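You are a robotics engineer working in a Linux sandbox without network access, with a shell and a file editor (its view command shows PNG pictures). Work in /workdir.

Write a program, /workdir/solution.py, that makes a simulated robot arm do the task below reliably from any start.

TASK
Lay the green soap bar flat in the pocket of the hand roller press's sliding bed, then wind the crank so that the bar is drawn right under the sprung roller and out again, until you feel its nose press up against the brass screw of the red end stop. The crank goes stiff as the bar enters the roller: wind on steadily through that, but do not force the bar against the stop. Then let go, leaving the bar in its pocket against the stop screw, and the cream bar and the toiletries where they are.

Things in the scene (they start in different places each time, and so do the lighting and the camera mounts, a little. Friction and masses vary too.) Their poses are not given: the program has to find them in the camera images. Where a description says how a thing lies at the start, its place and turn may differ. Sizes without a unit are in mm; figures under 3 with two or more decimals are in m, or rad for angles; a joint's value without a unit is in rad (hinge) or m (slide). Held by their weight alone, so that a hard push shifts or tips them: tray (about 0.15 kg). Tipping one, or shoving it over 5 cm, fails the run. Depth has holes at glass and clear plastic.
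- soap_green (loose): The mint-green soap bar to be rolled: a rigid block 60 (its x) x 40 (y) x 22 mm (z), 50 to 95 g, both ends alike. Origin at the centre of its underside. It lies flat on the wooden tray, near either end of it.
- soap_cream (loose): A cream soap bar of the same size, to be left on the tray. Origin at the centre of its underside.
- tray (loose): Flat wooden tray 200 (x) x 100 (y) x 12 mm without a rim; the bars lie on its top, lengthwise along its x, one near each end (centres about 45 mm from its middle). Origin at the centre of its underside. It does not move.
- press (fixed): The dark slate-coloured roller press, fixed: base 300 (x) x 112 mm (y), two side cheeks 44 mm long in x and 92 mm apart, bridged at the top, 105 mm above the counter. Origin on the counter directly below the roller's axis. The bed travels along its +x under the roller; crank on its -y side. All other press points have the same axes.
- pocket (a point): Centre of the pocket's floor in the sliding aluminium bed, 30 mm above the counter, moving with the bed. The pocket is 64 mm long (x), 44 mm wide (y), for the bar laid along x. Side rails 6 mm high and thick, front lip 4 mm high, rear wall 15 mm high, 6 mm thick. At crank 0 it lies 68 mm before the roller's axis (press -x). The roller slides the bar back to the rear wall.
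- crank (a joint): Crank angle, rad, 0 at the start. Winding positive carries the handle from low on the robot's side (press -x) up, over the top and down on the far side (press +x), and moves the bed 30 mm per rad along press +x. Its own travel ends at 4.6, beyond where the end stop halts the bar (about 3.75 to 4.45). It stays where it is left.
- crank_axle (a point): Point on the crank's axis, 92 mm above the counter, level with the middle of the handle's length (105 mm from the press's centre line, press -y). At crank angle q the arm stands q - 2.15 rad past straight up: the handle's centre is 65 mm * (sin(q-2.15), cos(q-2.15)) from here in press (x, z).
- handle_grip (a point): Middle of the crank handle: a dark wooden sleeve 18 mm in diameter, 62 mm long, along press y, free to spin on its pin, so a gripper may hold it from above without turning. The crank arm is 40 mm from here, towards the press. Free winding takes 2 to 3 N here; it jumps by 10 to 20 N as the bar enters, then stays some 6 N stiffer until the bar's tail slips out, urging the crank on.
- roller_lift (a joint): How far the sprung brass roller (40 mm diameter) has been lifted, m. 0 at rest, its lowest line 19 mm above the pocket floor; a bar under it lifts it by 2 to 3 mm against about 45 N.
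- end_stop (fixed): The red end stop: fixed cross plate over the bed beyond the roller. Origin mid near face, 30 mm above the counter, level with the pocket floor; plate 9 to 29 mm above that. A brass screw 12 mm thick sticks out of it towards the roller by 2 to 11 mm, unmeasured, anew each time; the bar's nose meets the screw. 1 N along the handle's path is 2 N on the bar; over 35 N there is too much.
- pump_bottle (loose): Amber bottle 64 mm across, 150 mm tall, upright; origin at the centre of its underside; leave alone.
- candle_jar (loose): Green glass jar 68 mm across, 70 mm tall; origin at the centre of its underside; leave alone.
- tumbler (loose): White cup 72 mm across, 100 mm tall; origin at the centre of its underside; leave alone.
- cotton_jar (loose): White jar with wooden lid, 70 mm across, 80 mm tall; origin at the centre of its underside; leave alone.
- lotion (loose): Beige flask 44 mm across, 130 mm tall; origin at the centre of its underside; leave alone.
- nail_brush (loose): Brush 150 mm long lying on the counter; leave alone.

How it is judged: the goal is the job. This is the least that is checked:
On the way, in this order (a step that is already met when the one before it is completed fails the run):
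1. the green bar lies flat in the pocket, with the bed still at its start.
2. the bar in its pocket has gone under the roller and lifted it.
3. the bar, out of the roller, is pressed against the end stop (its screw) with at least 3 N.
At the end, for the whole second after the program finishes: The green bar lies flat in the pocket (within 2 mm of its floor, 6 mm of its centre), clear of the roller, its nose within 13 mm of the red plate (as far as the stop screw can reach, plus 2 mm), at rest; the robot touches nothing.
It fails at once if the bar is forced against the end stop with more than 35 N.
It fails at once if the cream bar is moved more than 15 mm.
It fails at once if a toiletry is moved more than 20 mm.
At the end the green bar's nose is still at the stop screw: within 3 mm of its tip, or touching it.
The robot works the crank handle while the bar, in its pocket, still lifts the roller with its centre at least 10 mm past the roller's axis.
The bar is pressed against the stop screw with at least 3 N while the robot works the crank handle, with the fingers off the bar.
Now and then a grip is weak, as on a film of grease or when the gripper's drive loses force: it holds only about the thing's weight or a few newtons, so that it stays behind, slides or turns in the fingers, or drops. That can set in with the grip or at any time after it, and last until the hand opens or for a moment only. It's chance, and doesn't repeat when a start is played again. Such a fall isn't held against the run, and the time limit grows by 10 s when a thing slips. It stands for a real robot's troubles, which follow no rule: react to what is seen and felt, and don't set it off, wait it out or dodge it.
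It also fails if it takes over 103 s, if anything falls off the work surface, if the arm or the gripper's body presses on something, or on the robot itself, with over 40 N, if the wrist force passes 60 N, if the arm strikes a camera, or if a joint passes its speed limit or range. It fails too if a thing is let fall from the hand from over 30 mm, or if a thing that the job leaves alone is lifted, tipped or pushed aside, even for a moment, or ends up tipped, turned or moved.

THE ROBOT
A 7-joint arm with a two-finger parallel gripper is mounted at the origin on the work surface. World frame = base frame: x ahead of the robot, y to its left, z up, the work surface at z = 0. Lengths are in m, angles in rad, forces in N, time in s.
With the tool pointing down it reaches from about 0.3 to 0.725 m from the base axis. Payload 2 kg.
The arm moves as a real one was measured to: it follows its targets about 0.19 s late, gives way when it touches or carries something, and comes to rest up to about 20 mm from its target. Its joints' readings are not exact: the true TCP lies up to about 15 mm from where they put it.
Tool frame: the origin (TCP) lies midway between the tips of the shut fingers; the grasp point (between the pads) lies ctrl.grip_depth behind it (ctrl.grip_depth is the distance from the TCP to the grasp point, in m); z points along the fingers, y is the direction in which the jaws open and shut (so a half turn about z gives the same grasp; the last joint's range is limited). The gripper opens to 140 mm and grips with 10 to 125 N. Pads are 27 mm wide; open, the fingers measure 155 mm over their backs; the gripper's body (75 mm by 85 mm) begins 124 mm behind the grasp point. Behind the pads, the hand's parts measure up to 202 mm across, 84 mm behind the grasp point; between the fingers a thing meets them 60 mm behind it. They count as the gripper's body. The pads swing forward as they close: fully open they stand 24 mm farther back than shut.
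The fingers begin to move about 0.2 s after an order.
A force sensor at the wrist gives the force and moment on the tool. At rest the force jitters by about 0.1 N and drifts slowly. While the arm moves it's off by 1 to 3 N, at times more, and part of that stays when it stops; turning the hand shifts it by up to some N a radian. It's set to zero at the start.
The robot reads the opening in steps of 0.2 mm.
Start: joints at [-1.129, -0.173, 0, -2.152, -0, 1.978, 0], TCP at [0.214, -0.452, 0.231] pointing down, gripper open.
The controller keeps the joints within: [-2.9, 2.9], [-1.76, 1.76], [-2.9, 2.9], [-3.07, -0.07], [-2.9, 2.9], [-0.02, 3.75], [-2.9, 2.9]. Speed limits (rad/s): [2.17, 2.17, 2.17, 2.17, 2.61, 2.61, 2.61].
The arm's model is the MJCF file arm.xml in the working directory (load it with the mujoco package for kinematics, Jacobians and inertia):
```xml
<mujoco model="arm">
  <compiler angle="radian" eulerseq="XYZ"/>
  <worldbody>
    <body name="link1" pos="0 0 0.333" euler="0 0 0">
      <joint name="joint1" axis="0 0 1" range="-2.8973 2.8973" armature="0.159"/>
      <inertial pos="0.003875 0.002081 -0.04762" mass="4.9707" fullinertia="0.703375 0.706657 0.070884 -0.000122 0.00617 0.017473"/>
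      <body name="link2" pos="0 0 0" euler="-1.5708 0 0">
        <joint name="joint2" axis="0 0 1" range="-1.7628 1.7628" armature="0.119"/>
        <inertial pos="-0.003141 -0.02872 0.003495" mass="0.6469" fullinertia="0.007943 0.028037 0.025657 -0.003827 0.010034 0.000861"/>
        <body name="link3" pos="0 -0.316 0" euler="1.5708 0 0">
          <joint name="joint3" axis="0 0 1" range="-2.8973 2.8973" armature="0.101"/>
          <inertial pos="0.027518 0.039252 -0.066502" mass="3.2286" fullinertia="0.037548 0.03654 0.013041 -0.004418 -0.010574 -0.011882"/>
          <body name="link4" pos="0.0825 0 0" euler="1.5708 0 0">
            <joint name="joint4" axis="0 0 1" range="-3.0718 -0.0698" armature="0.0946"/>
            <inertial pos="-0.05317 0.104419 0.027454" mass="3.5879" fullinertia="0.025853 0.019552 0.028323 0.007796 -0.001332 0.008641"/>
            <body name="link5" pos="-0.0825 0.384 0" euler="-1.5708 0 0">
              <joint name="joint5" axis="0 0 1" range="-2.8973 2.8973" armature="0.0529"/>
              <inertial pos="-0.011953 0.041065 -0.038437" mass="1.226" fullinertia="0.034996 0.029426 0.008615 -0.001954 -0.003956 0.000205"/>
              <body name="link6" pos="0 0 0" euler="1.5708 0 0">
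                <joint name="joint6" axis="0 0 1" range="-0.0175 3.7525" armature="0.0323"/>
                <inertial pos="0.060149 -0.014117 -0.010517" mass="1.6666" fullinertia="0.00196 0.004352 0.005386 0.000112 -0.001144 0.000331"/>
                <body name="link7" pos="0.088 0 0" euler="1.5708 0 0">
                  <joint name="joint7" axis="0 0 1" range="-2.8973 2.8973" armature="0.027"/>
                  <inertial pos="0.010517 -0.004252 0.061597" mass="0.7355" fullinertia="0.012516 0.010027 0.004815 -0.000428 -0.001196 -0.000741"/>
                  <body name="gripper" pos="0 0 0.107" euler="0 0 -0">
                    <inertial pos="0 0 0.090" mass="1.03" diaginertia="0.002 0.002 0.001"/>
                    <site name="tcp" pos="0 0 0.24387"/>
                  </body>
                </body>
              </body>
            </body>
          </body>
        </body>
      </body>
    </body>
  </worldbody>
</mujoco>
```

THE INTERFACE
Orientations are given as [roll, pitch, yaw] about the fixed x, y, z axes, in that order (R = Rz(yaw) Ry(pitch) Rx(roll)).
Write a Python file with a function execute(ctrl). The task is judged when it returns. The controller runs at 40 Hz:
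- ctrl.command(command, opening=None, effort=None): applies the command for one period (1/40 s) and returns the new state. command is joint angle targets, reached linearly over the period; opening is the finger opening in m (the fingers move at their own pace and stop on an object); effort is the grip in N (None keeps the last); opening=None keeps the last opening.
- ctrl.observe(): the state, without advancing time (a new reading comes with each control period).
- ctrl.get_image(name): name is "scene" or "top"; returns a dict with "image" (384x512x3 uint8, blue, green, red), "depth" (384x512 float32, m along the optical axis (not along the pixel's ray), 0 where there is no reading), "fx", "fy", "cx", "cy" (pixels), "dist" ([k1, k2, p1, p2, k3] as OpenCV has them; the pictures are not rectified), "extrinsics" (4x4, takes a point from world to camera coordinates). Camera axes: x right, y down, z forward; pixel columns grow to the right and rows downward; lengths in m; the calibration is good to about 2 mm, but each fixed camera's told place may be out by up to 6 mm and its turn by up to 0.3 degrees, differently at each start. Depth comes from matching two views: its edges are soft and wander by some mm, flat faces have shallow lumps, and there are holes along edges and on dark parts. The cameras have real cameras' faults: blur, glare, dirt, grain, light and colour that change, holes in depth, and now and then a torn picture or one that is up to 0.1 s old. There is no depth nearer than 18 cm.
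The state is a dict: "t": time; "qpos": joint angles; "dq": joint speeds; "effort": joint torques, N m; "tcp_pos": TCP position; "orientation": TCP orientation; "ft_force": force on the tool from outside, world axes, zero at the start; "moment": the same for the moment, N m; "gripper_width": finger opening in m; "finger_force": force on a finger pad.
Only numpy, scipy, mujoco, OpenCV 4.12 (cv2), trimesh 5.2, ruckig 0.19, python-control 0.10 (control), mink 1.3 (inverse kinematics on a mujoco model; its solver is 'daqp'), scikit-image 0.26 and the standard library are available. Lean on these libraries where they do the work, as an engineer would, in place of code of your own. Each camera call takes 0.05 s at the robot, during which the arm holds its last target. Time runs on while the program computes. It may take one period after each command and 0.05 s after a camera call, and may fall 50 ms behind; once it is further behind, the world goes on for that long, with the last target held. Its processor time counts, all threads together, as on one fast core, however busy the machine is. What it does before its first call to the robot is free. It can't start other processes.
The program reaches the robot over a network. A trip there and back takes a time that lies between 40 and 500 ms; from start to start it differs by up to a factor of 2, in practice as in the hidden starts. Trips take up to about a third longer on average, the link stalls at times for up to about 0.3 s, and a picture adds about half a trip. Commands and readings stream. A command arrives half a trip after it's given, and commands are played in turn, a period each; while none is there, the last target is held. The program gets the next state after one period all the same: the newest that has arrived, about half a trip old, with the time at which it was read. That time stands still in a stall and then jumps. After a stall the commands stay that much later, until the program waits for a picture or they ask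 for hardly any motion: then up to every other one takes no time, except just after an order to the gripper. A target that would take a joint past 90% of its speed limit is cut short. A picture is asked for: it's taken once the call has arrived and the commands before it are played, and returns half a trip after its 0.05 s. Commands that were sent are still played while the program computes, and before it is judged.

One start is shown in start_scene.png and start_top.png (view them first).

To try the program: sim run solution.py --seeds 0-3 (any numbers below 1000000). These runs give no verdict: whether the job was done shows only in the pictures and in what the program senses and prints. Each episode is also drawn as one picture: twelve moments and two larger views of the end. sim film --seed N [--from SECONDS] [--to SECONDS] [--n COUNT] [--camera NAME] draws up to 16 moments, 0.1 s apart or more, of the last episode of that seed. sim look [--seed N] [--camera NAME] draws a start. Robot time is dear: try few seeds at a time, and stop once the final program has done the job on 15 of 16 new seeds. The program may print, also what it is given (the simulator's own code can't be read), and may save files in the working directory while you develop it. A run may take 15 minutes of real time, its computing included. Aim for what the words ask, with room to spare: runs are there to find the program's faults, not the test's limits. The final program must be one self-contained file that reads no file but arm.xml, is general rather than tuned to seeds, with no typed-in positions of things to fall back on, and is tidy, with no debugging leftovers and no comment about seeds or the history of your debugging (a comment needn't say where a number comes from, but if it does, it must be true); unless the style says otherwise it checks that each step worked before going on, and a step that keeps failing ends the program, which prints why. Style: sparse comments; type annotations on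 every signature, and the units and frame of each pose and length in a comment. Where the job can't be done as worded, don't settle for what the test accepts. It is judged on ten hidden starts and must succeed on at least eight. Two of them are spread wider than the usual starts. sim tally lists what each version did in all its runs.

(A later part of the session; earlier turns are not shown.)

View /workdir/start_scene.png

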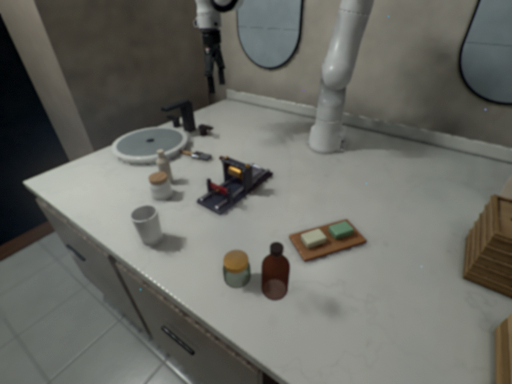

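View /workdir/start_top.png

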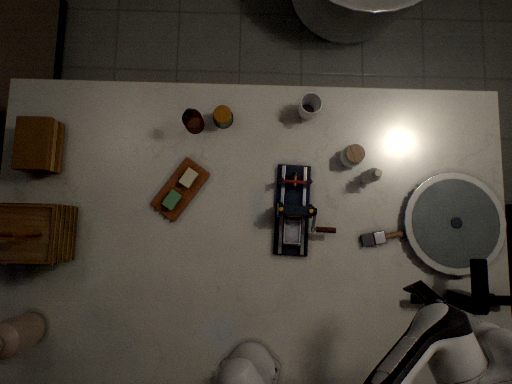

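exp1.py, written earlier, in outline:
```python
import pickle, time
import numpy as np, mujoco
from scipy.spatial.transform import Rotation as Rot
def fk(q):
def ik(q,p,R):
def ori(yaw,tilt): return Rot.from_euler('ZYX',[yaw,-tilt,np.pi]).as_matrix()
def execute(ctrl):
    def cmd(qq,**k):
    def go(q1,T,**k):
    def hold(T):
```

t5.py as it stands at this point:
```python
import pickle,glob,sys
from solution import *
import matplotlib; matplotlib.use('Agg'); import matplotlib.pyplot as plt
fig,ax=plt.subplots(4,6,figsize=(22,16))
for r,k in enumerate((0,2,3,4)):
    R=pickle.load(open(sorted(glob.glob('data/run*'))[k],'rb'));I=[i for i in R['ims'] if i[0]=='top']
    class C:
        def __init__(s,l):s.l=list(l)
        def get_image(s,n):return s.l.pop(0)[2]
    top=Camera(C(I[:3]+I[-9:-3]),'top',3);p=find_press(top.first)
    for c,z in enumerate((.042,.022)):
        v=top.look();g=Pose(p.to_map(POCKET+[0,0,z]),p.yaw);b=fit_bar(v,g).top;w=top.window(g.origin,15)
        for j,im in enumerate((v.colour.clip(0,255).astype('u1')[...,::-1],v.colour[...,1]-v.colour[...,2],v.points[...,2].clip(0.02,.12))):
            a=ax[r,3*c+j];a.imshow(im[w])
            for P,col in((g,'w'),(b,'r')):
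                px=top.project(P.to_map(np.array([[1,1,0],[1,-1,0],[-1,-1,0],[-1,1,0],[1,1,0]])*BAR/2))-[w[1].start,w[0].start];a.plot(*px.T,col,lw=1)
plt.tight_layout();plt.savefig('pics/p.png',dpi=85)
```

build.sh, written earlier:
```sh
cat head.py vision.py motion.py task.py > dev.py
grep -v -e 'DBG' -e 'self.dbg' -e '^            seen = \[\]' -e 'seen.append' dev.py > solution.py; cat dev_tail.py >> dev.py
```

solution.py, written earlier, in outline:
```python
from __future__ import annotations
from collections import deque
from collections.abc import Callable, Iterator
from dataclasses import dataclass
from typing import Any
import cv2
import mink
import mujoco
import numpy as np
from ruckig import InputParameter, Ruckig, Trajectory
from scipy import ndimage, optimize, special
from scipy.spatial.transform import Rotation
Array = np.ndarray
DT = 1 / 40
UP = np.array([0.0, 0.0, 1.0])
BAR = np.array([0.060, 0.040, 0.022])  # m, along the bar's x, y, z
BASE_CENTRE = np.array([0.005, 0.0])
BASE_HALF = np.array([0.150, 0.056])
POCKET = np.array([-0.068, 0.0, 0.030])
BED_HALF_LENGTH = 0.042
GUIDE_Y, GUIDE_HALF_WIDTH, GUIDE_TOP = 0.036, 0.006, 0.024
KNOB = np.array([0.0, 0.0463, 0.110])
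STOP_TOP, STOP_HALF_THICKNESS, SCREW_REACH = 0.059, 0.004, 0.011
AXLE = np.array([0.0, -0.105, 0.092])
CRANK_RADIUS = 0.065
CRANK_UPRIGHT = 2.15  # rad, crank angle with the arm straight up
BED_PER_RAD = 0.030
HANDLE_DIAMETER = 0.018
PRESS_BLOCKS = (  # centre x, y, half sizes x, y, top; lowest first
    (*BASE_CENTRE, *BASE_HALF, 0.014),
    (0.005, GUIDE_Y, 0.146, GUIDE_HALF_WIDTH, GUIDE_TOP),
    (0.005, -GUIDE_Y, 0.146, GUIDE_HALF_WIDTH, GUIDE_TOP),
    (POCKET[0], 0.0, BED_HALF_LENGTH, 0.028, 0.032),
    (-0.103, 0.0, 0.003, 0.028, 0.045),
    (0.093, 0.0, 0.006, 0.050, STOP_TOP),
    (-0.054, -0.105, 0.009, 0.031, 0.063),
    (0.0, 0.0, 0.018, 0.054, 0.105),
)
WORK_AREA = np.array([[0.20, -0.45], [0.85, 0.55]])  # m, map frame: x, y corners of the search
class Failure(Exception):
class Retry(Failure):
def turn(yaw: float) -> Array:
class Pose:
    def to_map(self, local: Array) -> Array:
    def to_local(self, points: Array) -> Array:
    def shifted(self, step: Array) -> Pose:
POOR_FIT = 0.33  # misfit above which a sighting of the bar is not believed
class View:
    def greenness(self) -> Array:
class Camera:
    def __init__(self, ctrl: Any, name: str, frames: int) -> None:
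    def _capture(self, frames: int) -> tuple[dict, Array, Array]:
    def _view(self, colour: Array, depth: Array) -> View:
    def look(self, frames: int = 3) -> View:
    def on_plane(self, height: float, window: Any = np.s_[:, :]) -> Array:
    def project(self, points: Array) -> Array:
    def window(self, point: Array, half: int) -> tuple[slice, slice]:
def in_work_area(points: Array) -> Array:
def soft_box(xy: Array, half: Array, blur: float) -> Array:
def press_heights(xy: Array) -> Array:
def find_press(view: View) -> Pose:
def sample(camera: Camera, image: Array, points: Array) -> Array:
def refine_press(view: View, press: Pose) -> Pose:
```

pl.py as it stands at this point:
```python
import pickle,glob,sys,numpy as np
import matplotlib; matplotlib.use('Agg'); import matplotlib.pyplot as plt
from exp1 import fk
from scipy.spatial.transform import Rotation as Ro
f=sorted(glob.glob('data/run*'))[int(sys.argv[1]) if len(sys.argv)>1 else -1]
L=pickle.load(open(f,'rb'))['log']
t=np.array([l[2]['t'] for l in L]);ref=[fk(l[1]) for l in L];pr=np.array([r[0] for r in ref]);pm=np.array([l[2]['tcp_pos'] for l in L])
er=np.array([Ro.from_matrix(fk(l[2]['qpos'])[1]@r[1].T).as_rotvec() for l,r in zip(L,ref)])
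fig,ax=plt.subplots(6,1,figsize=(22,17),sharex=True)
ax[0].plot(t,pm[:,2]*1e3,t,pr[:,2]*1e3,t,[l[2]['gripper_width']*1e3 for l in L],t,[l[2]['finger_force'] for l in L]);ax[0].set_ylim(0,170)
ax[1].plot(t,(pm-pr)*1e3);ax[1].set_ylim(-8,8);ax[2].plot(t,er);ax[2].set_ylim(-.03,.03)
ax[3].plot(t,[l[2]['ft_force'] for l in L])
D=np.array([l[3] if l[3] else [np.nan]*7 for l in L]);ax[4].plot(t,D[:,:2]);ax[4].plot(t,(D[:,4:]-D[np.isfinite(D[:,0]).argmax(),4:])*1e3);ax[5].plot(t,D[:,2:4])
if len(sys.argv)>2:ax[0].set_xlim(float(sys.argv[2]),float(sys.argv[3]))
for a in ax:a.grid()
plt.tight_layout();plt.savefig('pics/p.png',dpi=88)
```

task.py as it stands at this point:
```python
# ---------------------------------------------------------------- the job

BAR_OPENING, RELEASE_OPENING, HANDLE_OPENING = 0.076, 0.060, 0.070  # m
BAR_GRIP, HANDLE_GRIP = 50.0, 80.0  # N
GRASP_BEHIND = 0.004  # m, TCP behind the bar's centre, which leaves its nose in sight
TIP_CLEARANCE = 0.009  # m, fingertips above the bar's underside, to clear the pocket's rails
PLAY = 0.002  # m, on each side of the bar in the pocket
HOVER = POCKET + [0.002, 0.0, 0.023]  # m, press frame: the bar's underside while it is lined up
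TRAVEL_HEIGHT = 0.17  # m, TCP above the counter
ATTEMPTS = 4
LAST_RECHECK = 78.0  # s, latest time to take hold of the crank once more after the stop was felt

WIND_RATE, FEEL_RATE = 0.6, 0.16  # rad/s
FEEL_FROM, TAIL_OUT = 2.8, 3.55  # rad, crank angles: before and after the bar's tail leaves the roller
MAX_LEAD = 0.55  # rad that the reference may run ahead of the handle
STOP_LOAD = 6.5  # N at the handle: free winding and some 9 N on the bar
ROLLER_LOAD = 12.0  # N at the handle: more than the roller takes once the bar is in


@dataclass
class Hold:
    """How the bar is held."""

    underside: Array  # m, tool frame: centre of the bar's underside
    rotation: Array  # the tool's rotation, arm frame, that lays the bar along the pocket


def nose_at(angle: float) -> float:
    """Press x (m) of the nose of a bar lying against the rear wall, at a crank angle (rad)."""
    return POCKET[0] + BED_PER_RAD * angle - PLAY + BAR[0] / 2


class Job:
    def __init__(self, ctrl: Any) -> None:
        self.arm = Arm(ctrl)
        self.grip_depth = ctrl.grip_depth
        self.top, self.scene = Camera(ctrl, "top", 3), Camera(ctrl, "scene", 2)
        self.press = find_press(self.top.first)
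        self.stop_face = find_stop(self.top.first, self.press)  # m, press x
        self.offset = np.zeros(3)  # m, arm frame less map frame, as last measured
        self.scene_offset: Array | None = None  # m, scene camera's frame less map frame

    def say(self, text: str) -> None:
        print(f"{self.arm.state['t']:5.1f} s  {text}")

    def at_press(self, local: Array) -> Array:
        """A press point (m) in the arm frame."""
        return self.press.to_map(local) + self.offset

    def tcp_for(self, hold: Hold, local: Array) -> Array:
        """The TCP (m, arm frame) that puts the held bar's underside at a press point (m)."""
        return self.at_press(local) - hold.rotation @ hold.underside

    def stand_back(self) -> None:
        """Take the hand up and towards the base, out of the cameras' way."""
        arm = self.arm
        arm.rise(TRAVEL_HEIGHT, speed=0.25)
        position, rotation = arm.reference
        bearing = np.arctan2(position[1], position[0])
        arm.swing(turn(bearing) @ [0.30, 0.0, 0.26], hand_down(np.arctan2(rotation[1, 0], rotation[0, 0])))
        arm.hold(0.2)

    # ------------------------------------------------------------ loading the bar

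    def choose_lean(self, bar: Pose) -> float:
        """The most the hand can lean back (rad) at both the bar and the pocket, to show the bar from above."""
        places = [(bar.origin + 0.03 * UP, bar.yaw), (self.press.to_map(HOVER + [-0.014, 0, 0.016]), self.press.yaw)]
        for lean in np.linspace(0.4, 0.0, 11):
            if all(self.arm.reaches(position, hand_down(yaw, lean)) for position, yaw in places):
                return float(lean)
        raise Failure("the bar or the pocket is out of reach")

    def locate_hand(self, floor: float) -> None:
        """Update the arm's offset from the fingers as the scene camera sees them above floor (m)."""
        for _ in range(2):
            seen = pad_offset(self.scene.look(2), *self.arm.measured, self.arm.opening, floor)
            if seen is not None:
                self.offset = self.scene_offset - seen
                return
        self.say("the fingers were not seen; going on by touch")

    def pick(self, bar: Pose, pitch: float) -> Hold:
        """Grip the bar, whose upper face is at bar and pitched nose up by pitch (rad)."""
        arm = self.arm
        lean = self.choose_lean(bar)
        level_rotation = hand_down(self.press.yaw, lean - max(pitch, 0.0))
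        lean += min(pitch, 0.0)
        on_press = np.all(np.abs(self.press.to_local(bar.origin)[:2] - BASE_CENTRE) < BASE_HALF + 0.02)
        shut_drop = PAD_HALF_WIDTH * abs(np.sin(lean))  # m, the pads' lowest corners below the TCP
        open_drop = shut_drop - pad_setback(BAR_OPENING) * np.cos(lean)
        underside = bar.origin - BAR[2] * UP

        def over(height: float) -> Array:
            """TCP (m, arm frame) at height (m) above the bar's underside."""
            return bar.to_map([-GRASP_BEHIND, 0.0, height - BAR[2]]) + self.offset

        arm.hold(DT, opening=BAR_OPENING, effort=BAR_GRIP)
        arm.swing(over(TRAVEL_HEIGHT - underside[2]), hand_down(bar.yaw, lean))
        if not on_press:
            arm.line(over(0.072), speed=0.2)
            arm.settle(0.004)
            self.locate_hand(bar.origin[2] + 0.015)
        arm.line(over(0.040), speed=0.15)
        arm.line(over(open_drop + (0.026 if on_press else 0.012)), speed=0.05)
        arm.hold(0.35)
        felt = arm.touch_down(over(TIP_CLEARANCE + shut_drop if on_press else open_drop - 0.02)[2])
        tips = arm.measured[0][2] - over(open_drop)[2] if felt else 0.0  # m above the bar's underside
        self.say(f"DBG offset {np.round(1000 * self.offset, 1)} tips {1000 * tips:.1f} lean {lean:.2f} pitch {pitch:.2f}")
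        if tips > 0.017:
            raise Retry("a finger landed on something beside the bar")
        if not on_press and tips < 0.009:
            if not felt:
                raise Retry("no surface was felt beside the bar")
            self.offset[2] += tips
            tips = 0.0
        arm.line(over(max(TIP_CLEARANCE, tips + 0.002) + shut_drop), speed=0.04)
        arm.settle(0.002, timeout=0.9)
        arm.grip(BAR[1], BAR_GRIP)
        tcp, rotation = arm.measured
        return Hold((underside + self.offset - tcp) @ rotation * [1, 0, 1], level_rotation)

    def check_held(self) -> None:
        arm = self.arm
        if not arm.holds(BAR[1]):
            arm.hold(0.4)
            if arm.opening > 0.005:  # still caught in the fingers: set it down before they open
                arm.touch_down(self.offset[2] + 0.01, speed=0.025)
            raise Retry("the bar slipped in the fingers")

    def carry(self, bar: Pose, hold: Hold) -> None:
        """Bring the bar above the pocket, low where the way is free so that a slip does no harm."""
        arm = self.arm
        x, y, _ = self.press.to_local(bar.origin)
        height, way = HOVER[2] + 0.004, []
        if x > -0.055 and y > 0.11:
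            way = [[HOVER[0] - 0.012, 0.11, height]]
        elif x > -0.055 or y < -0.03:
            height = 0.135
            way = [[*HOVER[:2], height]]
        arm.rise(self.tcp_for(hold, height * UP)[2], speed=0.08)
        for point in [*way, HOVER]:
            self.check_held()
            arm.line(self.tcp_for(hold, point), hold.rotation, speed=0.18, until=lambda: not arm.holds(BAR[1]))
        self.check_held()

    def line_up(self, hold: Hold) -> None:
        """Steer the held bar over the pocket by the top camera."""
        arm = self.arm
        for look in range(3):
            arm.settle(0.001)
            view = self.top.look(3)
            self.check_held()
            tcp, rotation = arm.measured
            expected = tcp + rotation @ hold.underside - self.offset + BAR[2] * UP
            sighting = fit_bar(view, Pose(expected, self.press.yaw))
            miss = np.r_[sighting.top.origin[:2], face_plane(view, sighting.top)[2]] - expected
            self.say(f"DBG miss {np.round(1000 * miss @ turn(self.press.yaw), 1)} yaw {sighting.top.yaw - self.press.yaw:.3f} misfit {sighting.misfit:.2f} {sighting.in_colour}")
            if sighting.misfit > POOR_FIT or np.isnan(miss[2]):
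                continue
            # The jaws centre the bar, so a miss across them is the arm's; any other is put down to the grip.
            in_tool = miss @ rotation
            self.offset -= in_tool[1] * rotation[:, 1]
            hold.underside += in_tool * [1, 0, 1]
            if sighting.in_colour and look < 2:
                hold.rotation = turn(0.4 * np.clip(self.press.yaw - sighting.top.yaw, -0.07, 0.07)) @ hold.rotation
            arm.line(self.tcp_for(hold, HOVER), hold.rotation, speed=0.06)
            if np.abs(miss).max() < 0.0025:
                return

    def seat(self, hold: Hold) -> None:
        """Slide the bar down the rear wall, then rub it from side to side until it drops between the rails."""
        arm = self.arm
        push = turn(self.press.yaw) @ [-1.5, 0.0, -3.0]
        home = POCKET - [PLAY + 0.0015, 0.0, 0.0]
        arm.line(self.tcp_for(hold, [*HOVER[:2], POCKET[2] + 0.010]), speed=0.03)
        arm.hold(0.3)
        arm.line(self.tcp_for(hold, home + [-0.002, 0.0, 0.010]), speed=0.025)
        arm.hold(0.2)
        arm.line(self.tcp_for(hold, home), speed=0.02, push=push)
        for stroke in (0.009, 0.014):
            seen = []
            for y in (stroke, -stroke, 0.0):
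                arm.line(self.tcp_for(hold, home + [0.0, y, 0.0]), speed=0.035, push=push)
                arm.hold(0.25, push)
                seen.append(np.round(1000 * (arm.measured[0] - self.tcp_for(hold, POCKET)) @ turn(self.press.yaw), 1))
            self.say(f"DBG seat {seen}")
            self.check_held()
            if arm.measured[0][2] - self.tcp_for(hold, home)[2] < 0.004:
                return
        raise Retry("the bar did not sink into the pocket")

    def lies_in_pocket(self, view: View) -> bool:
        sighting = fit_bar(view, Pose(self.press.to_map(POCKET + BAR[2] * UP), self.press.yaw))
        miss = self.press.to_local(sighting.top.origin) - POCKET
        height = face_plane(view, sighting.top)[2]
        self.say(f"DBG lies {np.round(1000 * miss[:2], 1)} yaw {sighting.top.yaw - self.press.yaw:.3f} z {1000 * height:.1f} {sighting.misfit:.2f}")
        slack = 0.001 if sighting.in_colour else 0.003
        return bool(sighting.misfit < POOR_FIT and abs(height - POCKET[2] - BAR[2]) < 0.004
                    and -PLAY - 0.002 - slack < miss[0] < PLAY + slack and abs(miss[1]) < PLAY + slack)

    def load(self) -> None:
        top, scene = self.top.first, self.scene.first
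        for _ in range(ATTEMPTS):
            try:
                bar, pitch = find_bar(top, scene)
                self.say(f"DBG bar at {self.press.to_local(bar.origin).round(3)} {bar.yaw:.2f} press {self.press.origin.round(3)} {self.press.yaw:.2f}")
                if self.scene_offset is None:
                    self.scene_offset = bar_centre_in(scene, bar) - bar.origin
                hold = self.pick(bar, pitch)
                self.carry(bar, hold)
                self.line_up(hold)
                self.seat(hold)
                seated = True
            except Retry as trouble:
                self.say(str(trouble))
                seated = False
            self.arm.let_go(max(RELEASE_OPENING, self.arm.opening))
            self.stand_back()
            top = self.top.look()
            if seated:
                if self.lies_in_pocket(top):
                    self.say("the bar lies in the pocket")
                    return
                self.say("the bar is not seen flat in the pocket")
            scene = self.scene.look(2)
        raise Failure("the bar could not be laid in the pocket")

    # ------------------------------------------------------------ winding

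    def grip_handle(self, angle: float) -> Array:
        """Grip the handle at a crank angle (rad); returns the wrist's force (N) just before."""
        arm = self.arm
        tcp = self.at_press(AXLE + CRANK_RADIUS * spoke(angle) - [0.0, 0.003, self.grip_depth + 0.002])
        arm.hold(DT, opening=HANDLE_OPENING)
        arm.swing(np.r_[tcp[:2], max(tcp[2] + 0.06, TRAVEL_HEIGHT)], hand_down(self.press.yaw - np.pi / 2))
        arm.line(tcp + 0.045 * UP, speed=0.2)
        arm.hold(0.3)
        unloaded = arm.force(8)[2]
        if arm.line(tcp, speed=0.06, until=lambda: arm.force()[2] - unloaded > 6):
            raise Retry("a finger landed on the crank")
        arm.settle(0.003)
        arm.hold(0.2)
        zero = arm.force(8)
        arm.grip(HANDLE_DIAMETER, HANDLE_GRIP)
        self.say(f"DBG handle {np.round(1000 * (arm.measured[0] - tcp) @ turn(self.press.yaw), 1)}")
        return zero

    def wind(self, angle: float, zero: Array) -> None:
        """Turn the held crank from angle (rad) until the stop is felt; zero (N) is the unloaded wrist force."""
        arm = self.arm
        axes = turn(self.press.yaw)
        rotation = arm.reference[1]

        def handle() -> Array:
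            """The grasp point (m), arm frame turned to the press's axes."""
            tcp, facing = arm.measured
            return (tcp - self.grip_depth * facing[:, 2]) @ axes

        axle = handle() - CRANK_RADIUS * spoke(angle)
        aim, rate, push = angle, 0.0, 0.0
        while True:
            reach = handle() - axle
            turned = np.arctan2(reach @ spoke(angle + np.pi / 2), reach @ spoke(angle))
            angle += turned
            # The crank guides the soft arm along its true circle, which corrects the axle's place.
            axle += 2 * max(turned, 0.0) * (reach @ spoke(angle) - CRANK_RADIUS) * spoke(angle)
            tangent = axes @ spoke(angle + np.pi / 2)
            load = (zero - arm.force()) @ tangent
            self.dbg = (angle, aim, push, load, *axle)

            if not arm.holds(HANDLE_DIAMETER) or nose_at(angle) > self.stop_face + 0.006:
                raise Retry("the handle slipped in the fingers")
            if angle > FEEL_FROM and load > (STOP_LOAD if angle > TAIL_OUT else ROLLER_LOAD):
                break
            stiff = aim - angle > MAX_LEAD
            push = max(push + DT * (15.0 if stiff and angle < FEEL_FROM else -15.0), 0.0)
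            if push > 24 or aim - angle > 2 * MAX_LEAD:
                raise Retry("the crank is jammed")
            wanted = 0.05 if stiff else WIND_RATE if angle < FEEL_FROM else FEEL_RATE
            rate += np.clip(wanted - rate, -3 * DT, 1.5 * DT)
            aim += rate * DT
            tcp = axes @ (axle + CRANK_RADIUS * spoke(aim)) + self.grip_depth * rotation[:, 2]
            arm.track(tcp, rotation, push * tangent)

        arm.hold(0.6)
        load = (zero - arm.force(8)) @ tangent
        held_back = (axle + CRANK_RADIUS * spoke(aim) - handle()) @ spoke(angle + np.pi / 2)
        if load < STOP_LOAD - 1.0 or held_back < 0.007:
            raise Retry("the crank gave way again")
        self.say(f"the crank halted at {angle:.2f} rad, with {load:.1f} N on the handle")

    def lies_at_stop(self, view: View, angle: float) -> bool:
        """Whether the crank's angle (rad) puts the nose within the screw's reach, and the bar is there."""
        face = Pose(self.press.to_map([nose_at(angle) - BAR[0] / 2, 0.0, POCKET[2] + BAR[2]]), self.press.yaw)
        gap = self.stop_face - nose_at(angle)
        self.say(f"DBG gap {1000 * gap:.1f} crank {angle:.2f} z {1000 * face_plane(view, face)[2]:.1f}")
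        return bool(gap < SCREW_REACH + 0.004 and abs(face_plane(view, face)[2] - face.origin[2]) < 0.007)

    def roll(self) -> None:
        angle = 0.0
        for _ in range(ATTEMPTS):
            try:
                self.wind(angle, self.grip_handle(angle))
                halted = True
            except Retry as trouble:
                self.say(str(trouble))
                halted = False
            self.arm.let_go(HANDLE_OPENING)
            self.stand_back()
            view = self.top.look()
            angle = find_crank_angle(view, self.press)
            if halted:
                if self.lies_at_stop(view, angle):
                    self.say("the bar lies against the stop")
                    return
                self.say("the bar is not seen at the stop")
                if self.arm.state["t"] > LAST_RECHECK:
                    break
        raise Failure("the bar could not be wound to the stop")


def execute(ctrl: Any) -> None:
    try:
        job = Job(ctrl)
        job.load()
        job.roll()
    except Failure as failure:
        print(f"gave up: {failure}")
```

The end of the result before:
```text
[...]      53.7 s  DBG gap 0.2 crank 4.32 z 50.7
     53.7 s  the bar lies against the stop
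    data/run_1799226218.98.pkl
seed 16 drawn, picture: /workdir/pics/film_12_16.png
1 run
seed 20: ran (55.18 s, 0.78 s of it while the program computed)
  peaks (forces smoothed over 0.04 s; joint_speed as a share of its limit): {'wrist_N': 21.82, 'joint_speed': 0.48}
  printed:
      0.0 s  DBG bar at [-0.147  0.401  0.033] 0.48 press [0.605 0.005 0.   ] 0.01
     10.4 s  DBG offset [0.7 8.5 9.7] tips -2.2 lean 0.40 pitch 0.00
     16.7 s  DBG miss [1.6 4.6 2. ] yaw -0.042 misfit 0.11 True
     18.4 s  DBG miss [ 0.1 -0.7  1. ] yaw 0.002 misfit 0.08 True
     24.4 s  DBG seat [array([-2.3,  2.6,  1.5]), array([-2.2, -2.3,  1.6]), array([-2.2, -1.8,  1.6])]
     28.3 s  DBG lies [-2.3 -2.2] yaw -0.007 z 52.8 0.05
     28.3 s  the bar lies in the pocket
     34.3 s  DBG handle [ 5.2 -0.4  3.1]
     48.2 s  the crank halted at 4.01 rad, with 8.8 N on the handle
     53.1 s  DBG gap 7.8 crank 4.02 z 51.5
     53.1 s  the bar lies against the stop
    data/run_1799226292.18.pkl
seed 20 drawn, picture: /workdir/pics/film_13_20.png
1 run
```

```bash
cd /workdir; cat > pl2.py <<'E'
import pickle,glob,sys,numpy as np
import matplotlib; matplotlib.use('Agg'); import matplotlib.pyplot as plt
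from exp1 import fk
ks=sys.argv[1:]
fig,ax=plt.subplots(4,len(ks),figsize=(22,15))
for c,k in enumerate(ks):
    L=pickle.load(open(sorted(glob.glob('data/run*'))[int(k)],'rb'))['log']
    W=np.array([l[2]['gripper_width'] for l in L]);i=np.where((W[:-1]<.039)&(W[:-1]>.03)&(W[1:]>=.039))[0][0]
    L=L[i-300:i+20];t=np.array([l[2]['t'] for l in L]);R=fk(L[0][1])[1];y=-R[:,1];A=np.c_[np.cross(y,[0,0,1]),y,[0,0,1]]
    pr=np.array([fk(l[1])[0] for l in L])@A*1e3;pm=np.array([l[2]['tcp_pos'] for l in L])@A*1e3
    ax[0,c].plot(t,pr-pm[-30],'--');ax[0,c].set_prop_cycle(None);ax[0,c].plot(t,pm-pm[-30])
    F=np.array([l[2]['ft_force'] for l in L])@A;M=np.array([l[2]['moment'] for l in L])@A
    ax[1,c].plot(t,F-F[:20].mean(0));ax[2,c].plot(t,M-M[:20].mean(0));ax[3,c].plot(t,[l[2]['finger_force'] for l in L]);ax[3,c].set_ylim(45,56)
for a in ax.flat:a.grid()
plt.tight_layout();plt.savefig('pics/p.png',dpi=88)
E
python pl2.py -3 -2 -1
```

View /workdir/pics/p.png

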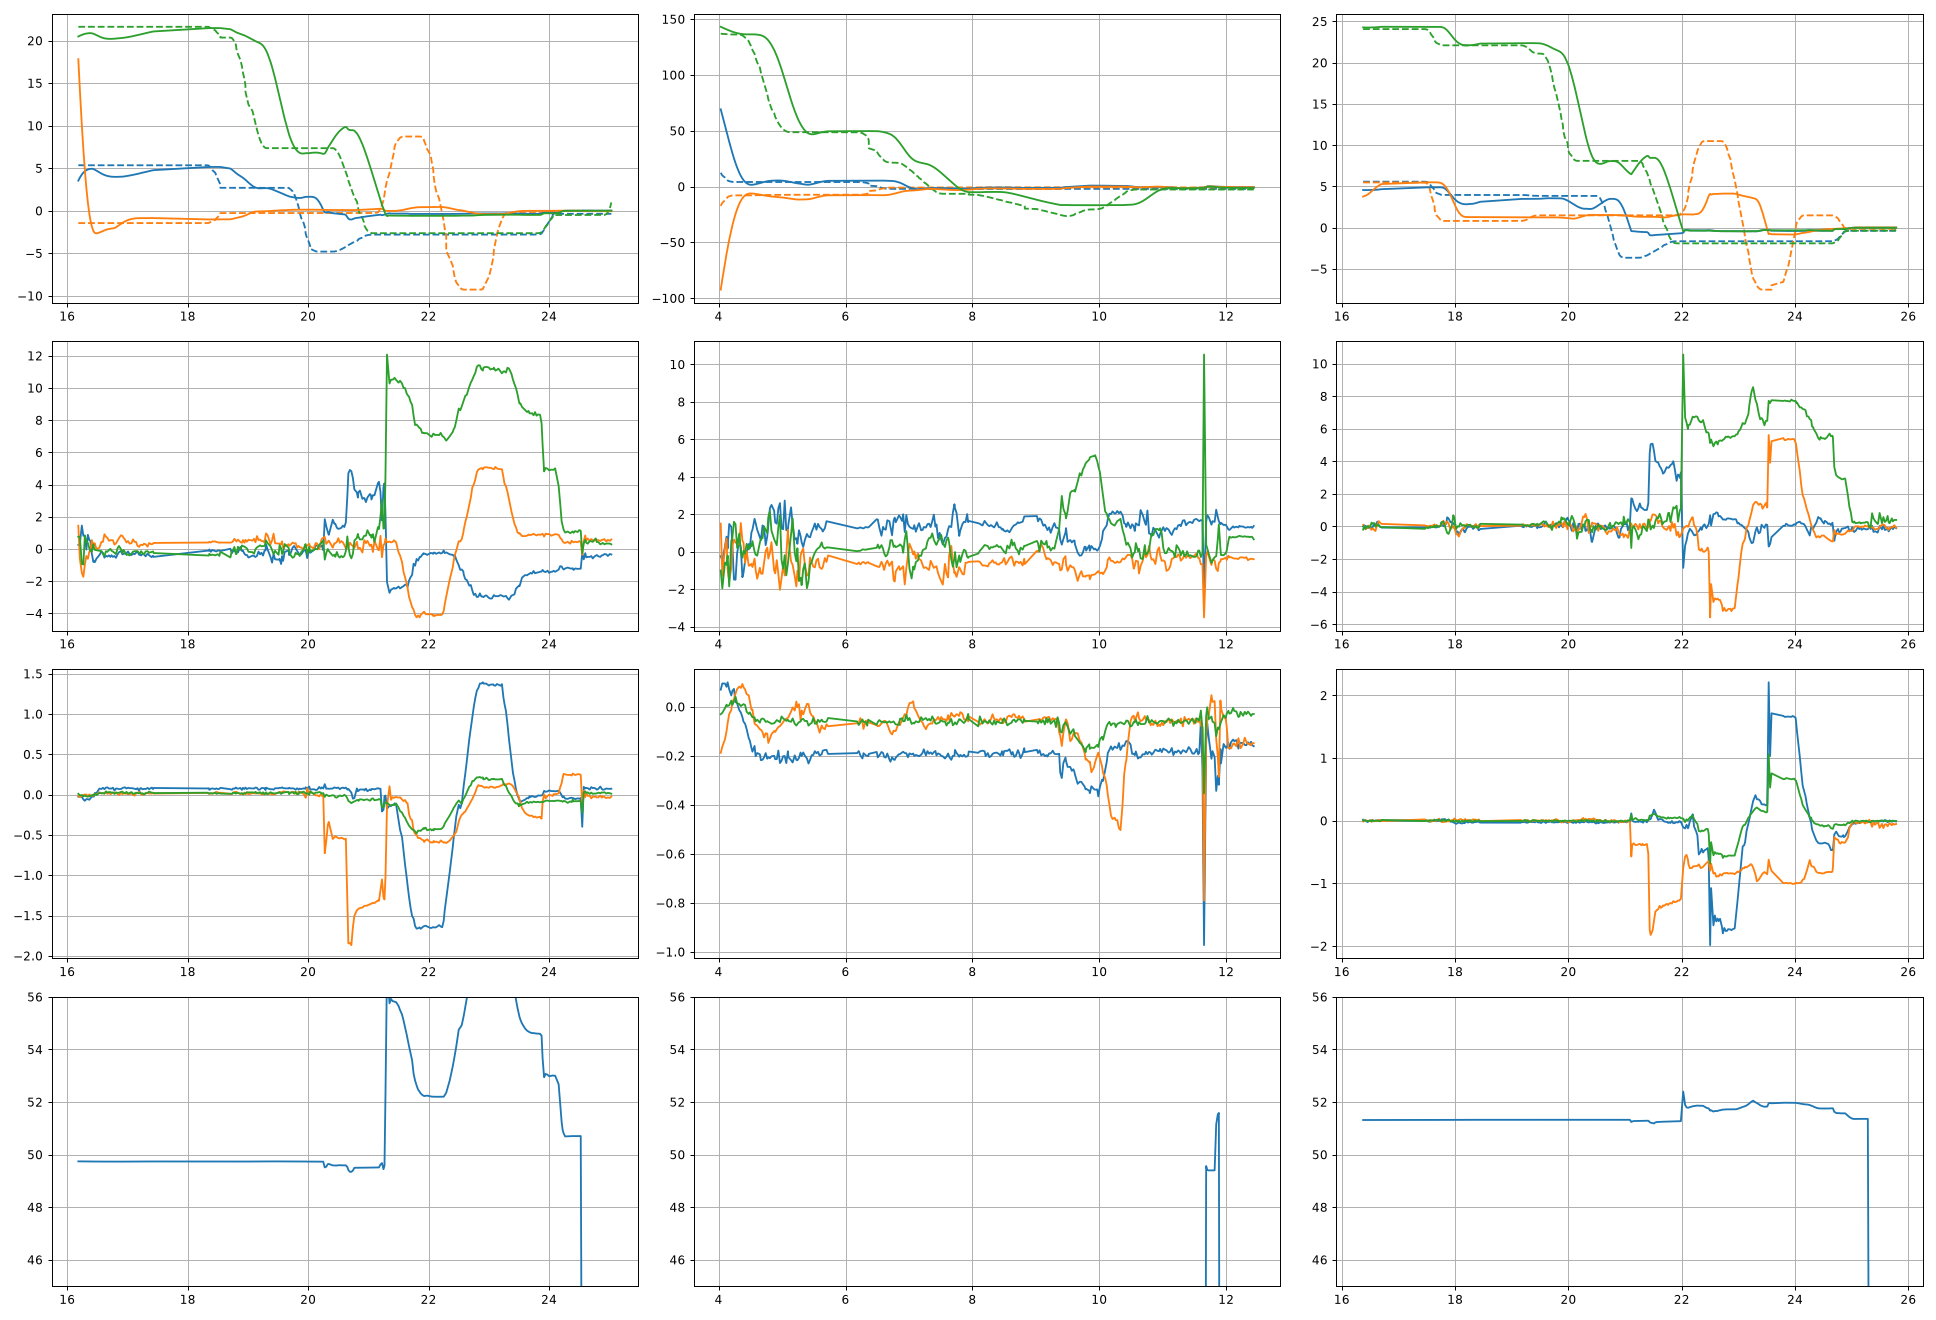

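```bash
cd /workdir; python - <<'E'
t=open('task.py').read()
t=t.replace("TIP_CLEARANCE = 0.009","TIP_CLEARANCE = 0.012").replace("0.076, 0.060, 0.070","0.076, 0.060, 0.084")
t=t.replace("max(TIP_CLEARANCE, tips + 0.002)","max(TIP_CLEARANCE, tips + 0.003)")
a=t.index("        push = turn(self.press.yaw) @ [-1.5");b=t.index("    def lies_in_pocket")
t=t[:a]+'''        axes = turn(self.press.yaw)
        push = axes @ [-2.0, 0.0, -2.5]  # N
        home = POCKET - [PLAY + 0.002, 0.0, 0.0]
        arm.line(self.tcp_for(hold, [*HOVER[:2], POCKET[2] + 0.009]), speed=0.03)
        arm.hold(0.3)
        arm.line(self.tcp_for(hold, home + [-0.001, 0.0, 0.008]), speed=0.025)
        arm.hold(0.2)
        arm.line(self.tcp_for(hold, home), speed=0.02, push=push)
        for stroke in (0.009, 0.014):
            reached = []  # m, press axes, from home
            for y in (stroke, -stroke, 0.002):
                arm.line(self.tcp_for(hold, home + [0.0, y, 0.0]), speed=0.035, push=push)
                arm.hold(0.3, push)
                reached.append((arm.measured[0] - self.tcp_for(hold, home)) @ axes)
            self.say(f"DBG seat {np.round(1000 * np.array(reached), 1).tolist()} {arm.state['finger_force']:.1f}")
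            self.check_held()
            if reached[0][1] - reached[1][1] < 2 * PLAY + 0.0025 and reached[2][2] < 0.0045:
                return
        raise Retry("the bar did not sink between the rails")

'''+t[b:]
t=t.replace("slack = 0.001 if sighting.in_colour else 0.003","slack = 0.002 if sighting.in_colour else 0.004")
t=t.replace("""        tcp = self.at_press(AXLE + CRANK_RADIUS * spoke(angle) - [0.0, 0.003, self.grip_depth + 0.002])
        arm.hold(DT, opening=HANDLE_OPENING)
        arm.swing(np.r_[tcp[:2], max(tcp[2] + 0.06, TRAVEL_HEIGHT)], hand_down(self.press.yaw - np.pi / 2))
        arm.line(tcp + 0.045 * UP, speed=0.2)
""","""        goal = AXLE + CRANK_RADIUS * spoke(angle) - [0.0, 0.003, self.grip_depth + 0.002]  # m, press frame
        height = max(goal[2] + 0.07, TRAVEL_HEIGHT - 0.02)
        arm.hold(DT, opening=HANDLE_OPENING)
        arm.swing(self.at_press([*goal[:2], height]), hand_down(self.press.yaw - np.pi / 2))
        arm.settle(0.005)
        self.say(f"DBG before {np.round(1000 * self.offset, 1)}")
        self.locate_hand(height - 0.03)
        self.say(f"DBG after {np.round(1000 * self.offset, 1)}")
        tcp = self.at_press(goal)
        arm.line(tcp + 0.042 * UP, speed=0.2)
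""")
t=t.replace("self.arm.let_go(HANDLE_OPENING)","self.arm.let_go(max(RELEASE_OPENING, self.arm.opening))")
open('task.py','w').write(t)
E
sh build.sh; sim run dev.py --seeds 16; sim run dev.py --seeds 100-103
```

```text
seed 16: ran (57.06 s, 0.73 s of it while the program computed)
  peaks (forces smoothed over 0.04 s; joint_speed as a share of its limit): {'wrist_N': 22.21, 'joint_speed': 0.47}
  printed:
      0.0 s  DBG bar at [-0.192  0.182  0.032] -0.15 press [0.607 0.051 0.   ] -0.06
      9.8 s  DBG offset [-5.5  7.4  3.8] tips 2.6 lean 0.40 pitch 0.00
     15.3 s  DBG miss [ 2.1  2.8 -1.4] yaw 0.082 misfit 0.10 True
     17.2 s  DBG miss [ 0.6 -1.2  0.7] yaw 0.068 misfit 0.11 True
     23.2 s  DBG seat [[1.2, 2.8, -0.7], [1.3, -1.3, -0.6], [1.3, -0.7, -0.5]] 48.4
     26.9 s  DBG lies [-1.7 -0.6] yaw 0.023 z 50.5 0.07
     26.9 s  the bar lies in the pocket
     29.7 s  DBG before [-5.6  5.8  6.4]
     29.7 s  DBG after [-1.1 -6.2 10. ]
     33.7 s  DBG handle [10.1 -0.8  4.9]
     50.0 s  the crank halted at 4.27 rad, with 8.2 N on the handle
     55.0 s  DBG gap 0.2 crank 4.32 z 51.0
     55.0 s  the bar lies against the stop
    data/run_1799226482.51.pkl
seed 16 drawn, picture: /workdir/pics/film_14_16.png
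1 run
seed 100: ran (56.95 s, 0.78 s of it while the program computed)
  peaks (forces smoothed over 0.04 s; joint_speed as a share of its limit): {'wrist_N': 22.04, 'joint_speed': 0.51}
  printed:
      0.0 s  DBG bar at [-0.315  0.356  0.034] 0.44 press [ 0.587 -0.014  0.   ] -0.18
      9.9 s  DBG offset [ 2.7 14.8  3.5] tips 1.3 lean 0.40 pitch 0.00
     16.5 s  DBG miss [-2.3  4.7 -1.6] yaw 0.018 misfit 0.10 True
     17.8 s  DBG miss [ 0.2  0.9 -0.2] yaw -0.044 misfit 0.10 True
     23.8 s  DBG seat [[1.8, 3.3, -0.9], [1.8, -1.3, -0.9], [1.8, 0.0, -0.8]] 49.9
     27.6 s  DBG lies [-1.7 -0. ] yaw 0.006 z 51.5 0.07
     27.6 s  the bar lies in the pocket
     30.4 s  DBG before [1.6 9.2 4.8]
     30.4 s  DBG after [6.3 7.6 3. ]
     34.5 s  DBG handle [ 3.4 -0.   2.4]
     49.9 s  the crank halted at 4.19 rad, with 8.4 N on the handle
     54.7 s  DBG gap 6.0 crank 4.22 z 51.9
     54.7 s  the bar lies against the stop
    data/run_1799226571.97.pkl
seed 101: ran (57.48 s, 0.91 s of it while the program computed)
  peaks (forces smoothed over 0.04 s; joint_speed as a share of its limit): {'wrist_N': 21.92, 'joint_speed': 0.52}
  printed:
      0.0 s  DBG bar at [-0.118  0.377  0.035] -0.14 press [ 0.594 -0.032  0.   ] 0.04
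     11.3 s  DBG offset [-2.9  5.9  4.1] tips 1.2 lean 0.40 pitch 0.00
     17.8 s  DBG miss [ 3.2  9.6 -1.2] yaw 0.014 misfit 0.08 True
     19.5 s  DBG miss [-0.1 -0.8  0.6] yaw 0.039 misfit 0.07 True
     25.9 s  DBG seat [[0.6, 2.6, 0.2], [0.7, -2.1, 0.4], [0.7, -0.7, 0.2]] 49.6
     29.8 s  DBG lies [-2.6  0.4] yaw 0.016 z 52.0 0.05
     29.8 s  the bar lies in the pocket
     33.3 s  DBG before [-2.6 -2.9  5.3]
     33.3 s  DBG after [ 0.5 -4.5 14.2]
     37.4 s  DBG handle [3.6 0.4 2.5]
     50.2 s  the crank halted at 3.89 rad, with 9.3 N on the handle
     55.0 s  DBG gap 7.9 crank 3.92 z 53.1
     55.0 s  the bar lies against the stop
    data/run_1799226575.78.pkl
seed 102: ran (54.45 s, 0.71 s of it while the program computed)
  peaks (forces smoothed over 0.04 s; joint_speed as a share of its limit): {'wrist_N': 19.92, 'joint_speed': 0.54}
  printed:
      0.0 s  DBG bar at [-0.046  0.349  0.033] 0.21 press [0.568 0.013 0.   ] -0.08
      9.7 s  DBG offset [-6.3 -2.3  7.7] tips 0.3 lean 0.40 pitch 0.00
     16.6 s  DBG miss [2.9 1.3 2.5] yaw 0.000 misfit 0.06 True
     18.0 s  DBG miss [-0.3 -0.6 -0.6] yaw 0.016 misfit 0.07 True
     24.0 s  DBG seat [[0.7, 2.5, -0.7], [0.7, -2.1, -0.6], [0.7, 0.7, -0.5]] 50.1
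     27.7 s  DBG lies [-2.6  1.4] yaw 0.003 z 51.9 0.06
     27.7 s  the bar lies in the pocket
     30.5 s  DBG before [-6.4 -3.   8. ]
     30.5 s  DBG after [ -7.  -13.    8.8]
     34.5 s  DBG handle [ 5.9 -0.1  3.6]
     47.7 s  the crank halted at 4.00 rad, with 9.0 N on the handle
     52.3 s  DBG gap 7.5 crank 4.08 z 51.2
     52.3 s  the bar lies against the stop
    data/run_1799226569.98.pkl
seed 103: ran (57.26 s, 0.9 s of it while the program computed)
  peaks (forces smoothed over 0.04 s; joint_speed as a share of its limit): {'wrist_N': 21.26, 'joint_speed': 0.72}
  printed:
      0.0 s  DBG bar at [0.2   0.461 0.035] -0.19 press [ 0.456 -0.177  0.   ] 0.15
     10.3 s  DBG offset [ 1.1 -8.9  4.3] tips 1.9 lean 0.40 pitch 0.00
     18.4 s  DBG miss [8.3 8.6 0.1] yaw 0.043 misfit 0.10 True
     20.0 s  DBG miss [ 1.5  0.1 -0.6] yaw 0.009 misfit 0.09 True
     26.1 s  DBG seat [[2.7, 0.7, 2.6], [2.0, -3.2, -0.4], [2.4, 0.1, -0.0]] 53.6
     29.6 s  DBG lies [-2.3  0.7] yaw -0.011 z 51.3 0.08
     29.6 s  the bar lies in the pocket
     32.4 s  DBG before [  2.4 -17.6   6.2]
     32.4 s  DBG after [  1.  -20.4   7.2]
     36.5 s  DBG handle [1.3 0.1 2.5]
     50.5 s  the crank halted at 4.15 rad, with 9.4 N on the handle
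     55.2 s  DBG gap 7.0 crank 4.16 z 51.7
     55.2 s  the bar lies against the stop
    data/run_1799226579.13.pkl
seed 100 drawn, picture: /workdir/pics/film_18_100.png
seed 101 drawn, picture: /workdir/pics/film_18_101.png
seed 102 drawn, picture: /workdir/pics/film_18_102.png
seed 103 drawn, picture: /workdir/pics/film_18_103.png
4 run
```

```bash
cd /workdir; ls data/run* | cat -n | tail -9; cat > t5.py <<'E'
import pickle,glob,sys
from solution import *
from exp1 import fk
import matplotlib; matplotlib.use('Agg'); import matplotlib.pyplot as plt
fig,ax=plt.subplots(4,4,figsize=(18,18));ax=ax.reshape(-1,2);n=0
for k in sys.argv[1:]:
    R=pickle.load(open(sorted(glob.glob('data/run*'))[int(k)],'rb'));I=[i for i in R['ims'] if i[0]=='top']
    class C:
        def __init__(s,l):s.l=list(l)
        def get_image(s,n):s.s=s.l[0][1];return s.l.pop(0)[2]
    top=Camera(C(I),'top',3);p=find_press(top.first)
    while len(top.ctrl.l)>3 and n<8:
        v=top.look();s=top.ctrl.s;inh=s['tcp_pos'][2]<.1;Rm=fk(s['qpos'])[1]
        g=Pose(p.to_map(POCKET+[0,0,.045 if inh else .022]),p.yaw);b=fit_bar(v,g).top;w=top.window(g.origin,15)
        for j,im in enumerate((v.colour.clip(0,255).astype('u1')[...,::-1],v.colour@[-.5,1,-.5])):
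            a=ax[n,j];a.imshow(im[w]);a.set_title(f"{k} {inh} fit {b.yaw-p.yaw:.3f} kin {np.arctan2(Rm[1,1],Rm[0,1])+np.pi/2-p.yaw:.3f}")
            for P,col in((Pose(b.origin,g.yaw),'w'),(b,'r')):
                px=top.project(P.to_map(np.array([[1,1,0],[1,-1,0],[-1,-1,0],[-1,1,0],[1,1,0]])*BAR/2))-[w[1].start,w[0].start];a.plot(*px.T,col,lw=1)
        n+=1
plt.tight_layout();plt.savefig('pics/p.png',dpi=85)
E
python t5.py 6 8 11
```

View /workdir/pics/p.png

```text
     5	data/run_1799225014.48.pkl
     6	data/run_1799226131.59.pkl
     7	data/run_1799226218.98.pkl
     8	data/run_1799226292.18.pkl
     9	data/run_1799226482.51.pkl
    10	data/run_1799226569.98.pkl
    11	data/run_1799226571.97.pkl
    12	data/run_1799226575.78.pkl
    13	data/run_1799226579.13.pkl
```

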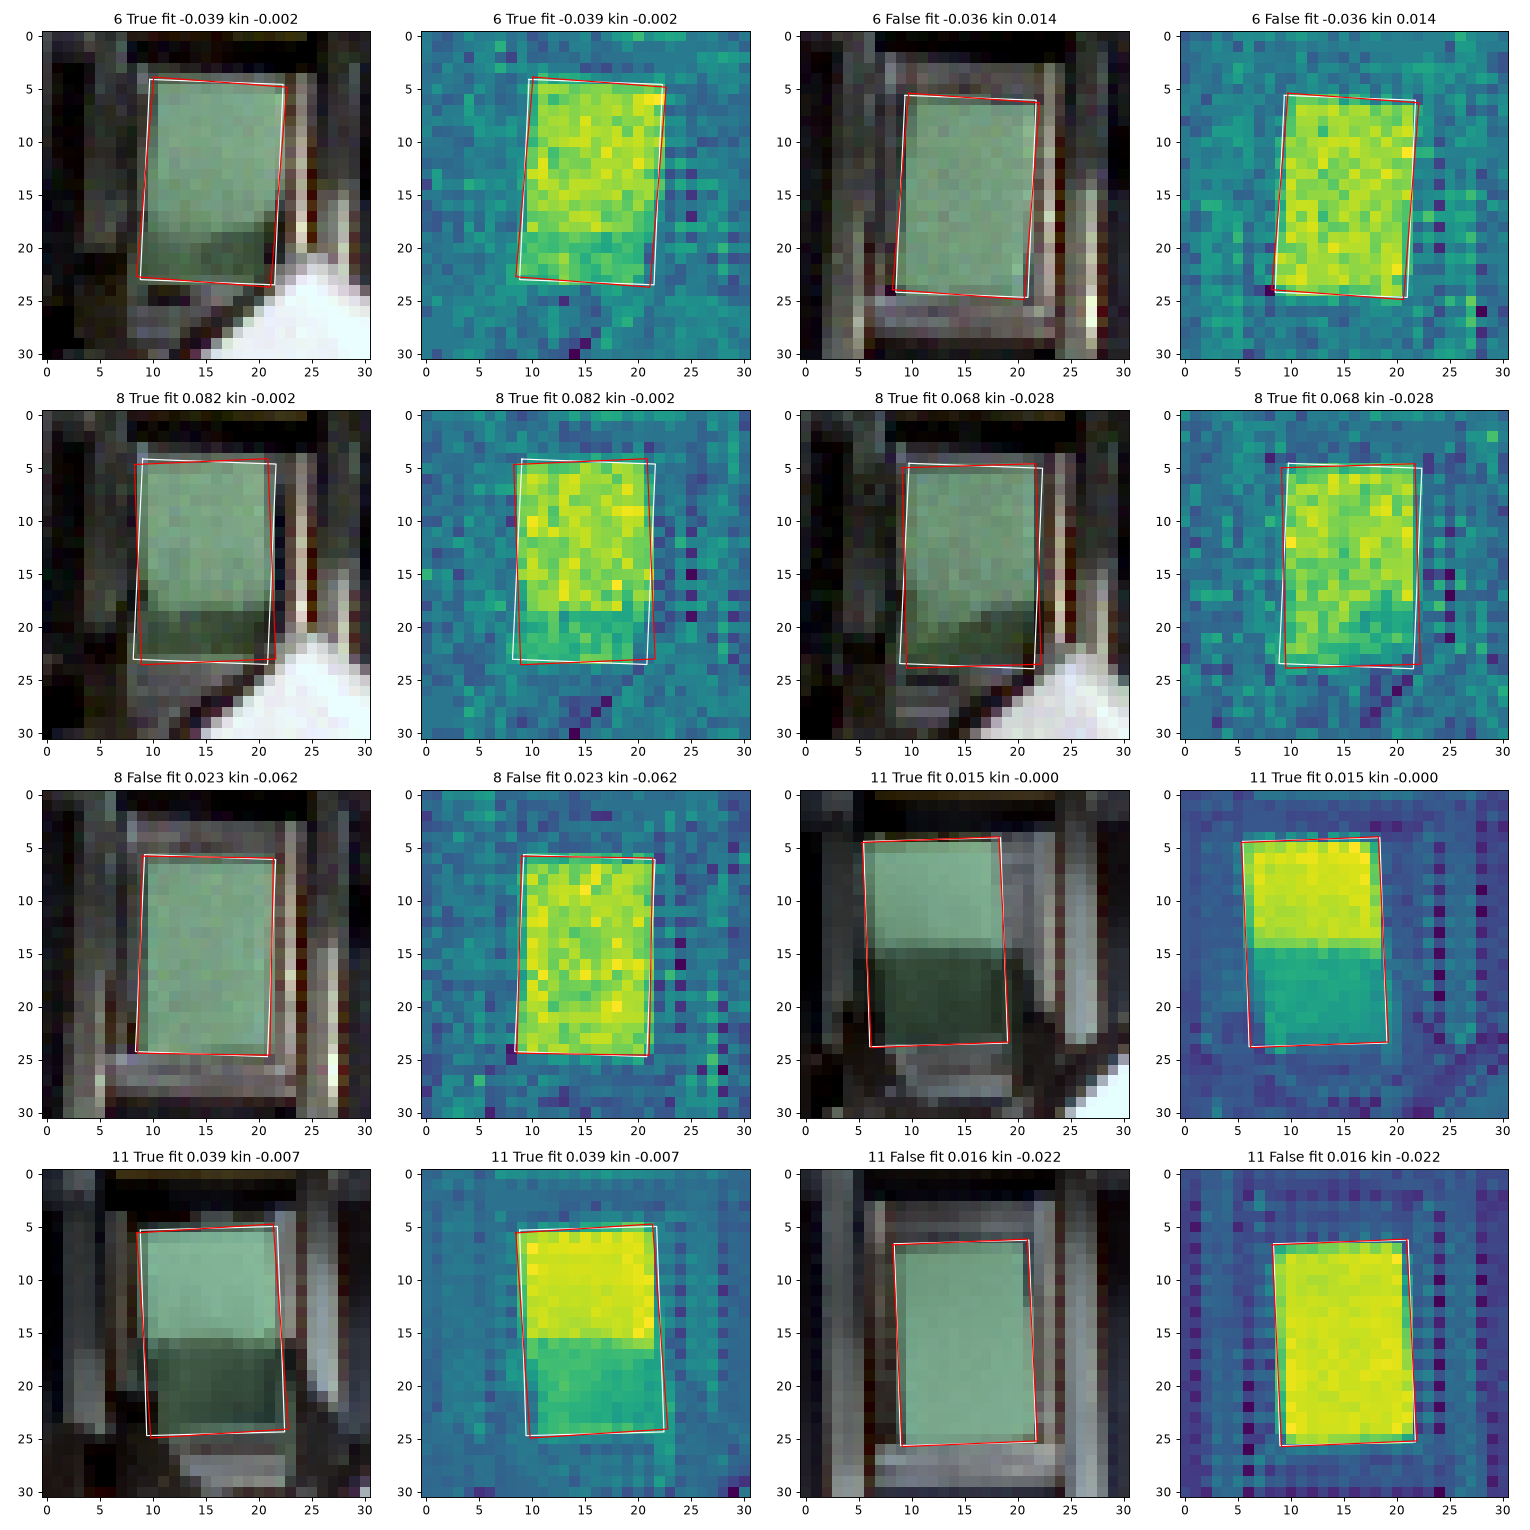

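```bash
cd /workdir; cat > t6.py <<'E'
import pickle,glob,sys
from solution import *
np.set_printoptions(precision=1,suppress=True,linewidth=160)
for f in sorted(glob.glob('data/run*')):
    R=pickle.load(open(f,'rb'))
    class C:
        def get_image(s,n):
            i=next(k for k,x in enumerate(R['ims']) if x[0]==n);return R['ims'].pop(i)[2]
    top=Camera(C(),'top',3);sc=Camera(C(),'scene',2);p=find_press(top.first);b,_=find_bar(top.first,sc.first)
    so=bar_centre_in(sc.first,b)-b.origin
    l=p.to_local(sc.first.points-so)
    k=(abs(l[...,0])<.05)&(abs(l[...,1])<.085)&(abs(l[...,2]-.105)<.009);q=l[k]
    pc=np.percentile(q,[3,97],axis=0)
    g=green_spot([sc.first])
    print(f[-8:],so*1e3,'bridge',pc.mean(0)*1e3,np.ptp(pc,axis=0)*1e3,'depth-based bar',(g-b.origin-so)*1e3)
E
python t6.py
```

```text
9.48.pkl [10.  -9.4 -0. ] bridge [  2.9   0.5 103.1] [ 29.1 106.7  12.9] depth-based bar [10.9  2.8 -0.9]
7.11.pkl [-1.3 -4.6 -0. ] bridge [  6.3  -0.1 103.5] [ 35.6 112.   14.4] depth-based bar [14.2  1.5  1. ]
6.13.pkl [-12.5  -1.4   0. ] bridge [  7.5  -2.1 104.2] [ 31.7 108.8  13.7] depth-based bar [13.3  1.9  0.4]
1.43.pkl [-22.6  -4.   -0. ] bridge [ 11.3  -2.  104.3] [ 34.1 109.4  14.9] depth-based bar [13.5  0.2  2. ]
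4.48.pkl [-0.3 -1.7  0. ] bridge [  4.5   0.8 103. ] [ 31.9 107.2  12. ] depth-based bar [12.9  0.6  1.5]
1.59.pkl [-1.4 -4.7 -0. ] bridge [  8.8   0.5 104. ] [ 32.6 111.9  13.9] depth-based bar [14.8  1.5  1.4]
8.98.pkl [2.1 9.5 0. ] bridge [ 10.2   2.9 103.4] [ 29.2 105.3  12.9] depth-based bar [15.2  2.3  1. ]
2.18.pkl [-1.2  2.7 -0. ] bridge [  2.9  -2.2 103.9] [ 30.6 108.6  13.8] depth-based bar [13.9  0.4  0.9]
2.51.pkl [ 1.7  9.5 -0. ] bridge [ 10.    3.1 104.3] [ 31.1 104.   14.4] depth-based bar [15.7  2.5  0.6]
9.98.pkl [-12.3  -6.5   0. ] bridge [  4.5   0.  103.3] [ 32.6 108.9  13.5] depth-based bar [11.3  0.4  0.4]
1.97.pkl [-4.1 11.8 -0. ] bridge [  5.1  -7.8 103.5] [ 31.7 112.3  13.5] depth-based bar [13.5  0.8 -0.8]
5.78.pkl [-1.   3.5  0. ] bridge [  4.2  -4.8 103.2] [ 32.8 108.2  13.3] depth-based bar [12.4  0.8 -1. ]
9.13.pkl [ -0.4 -15.7   0. ] bridge [  2.   -1.8 103. ] [ 27.5 107.2  12.9] depth-based bar [ 8.3  1.5 -1.3]
```

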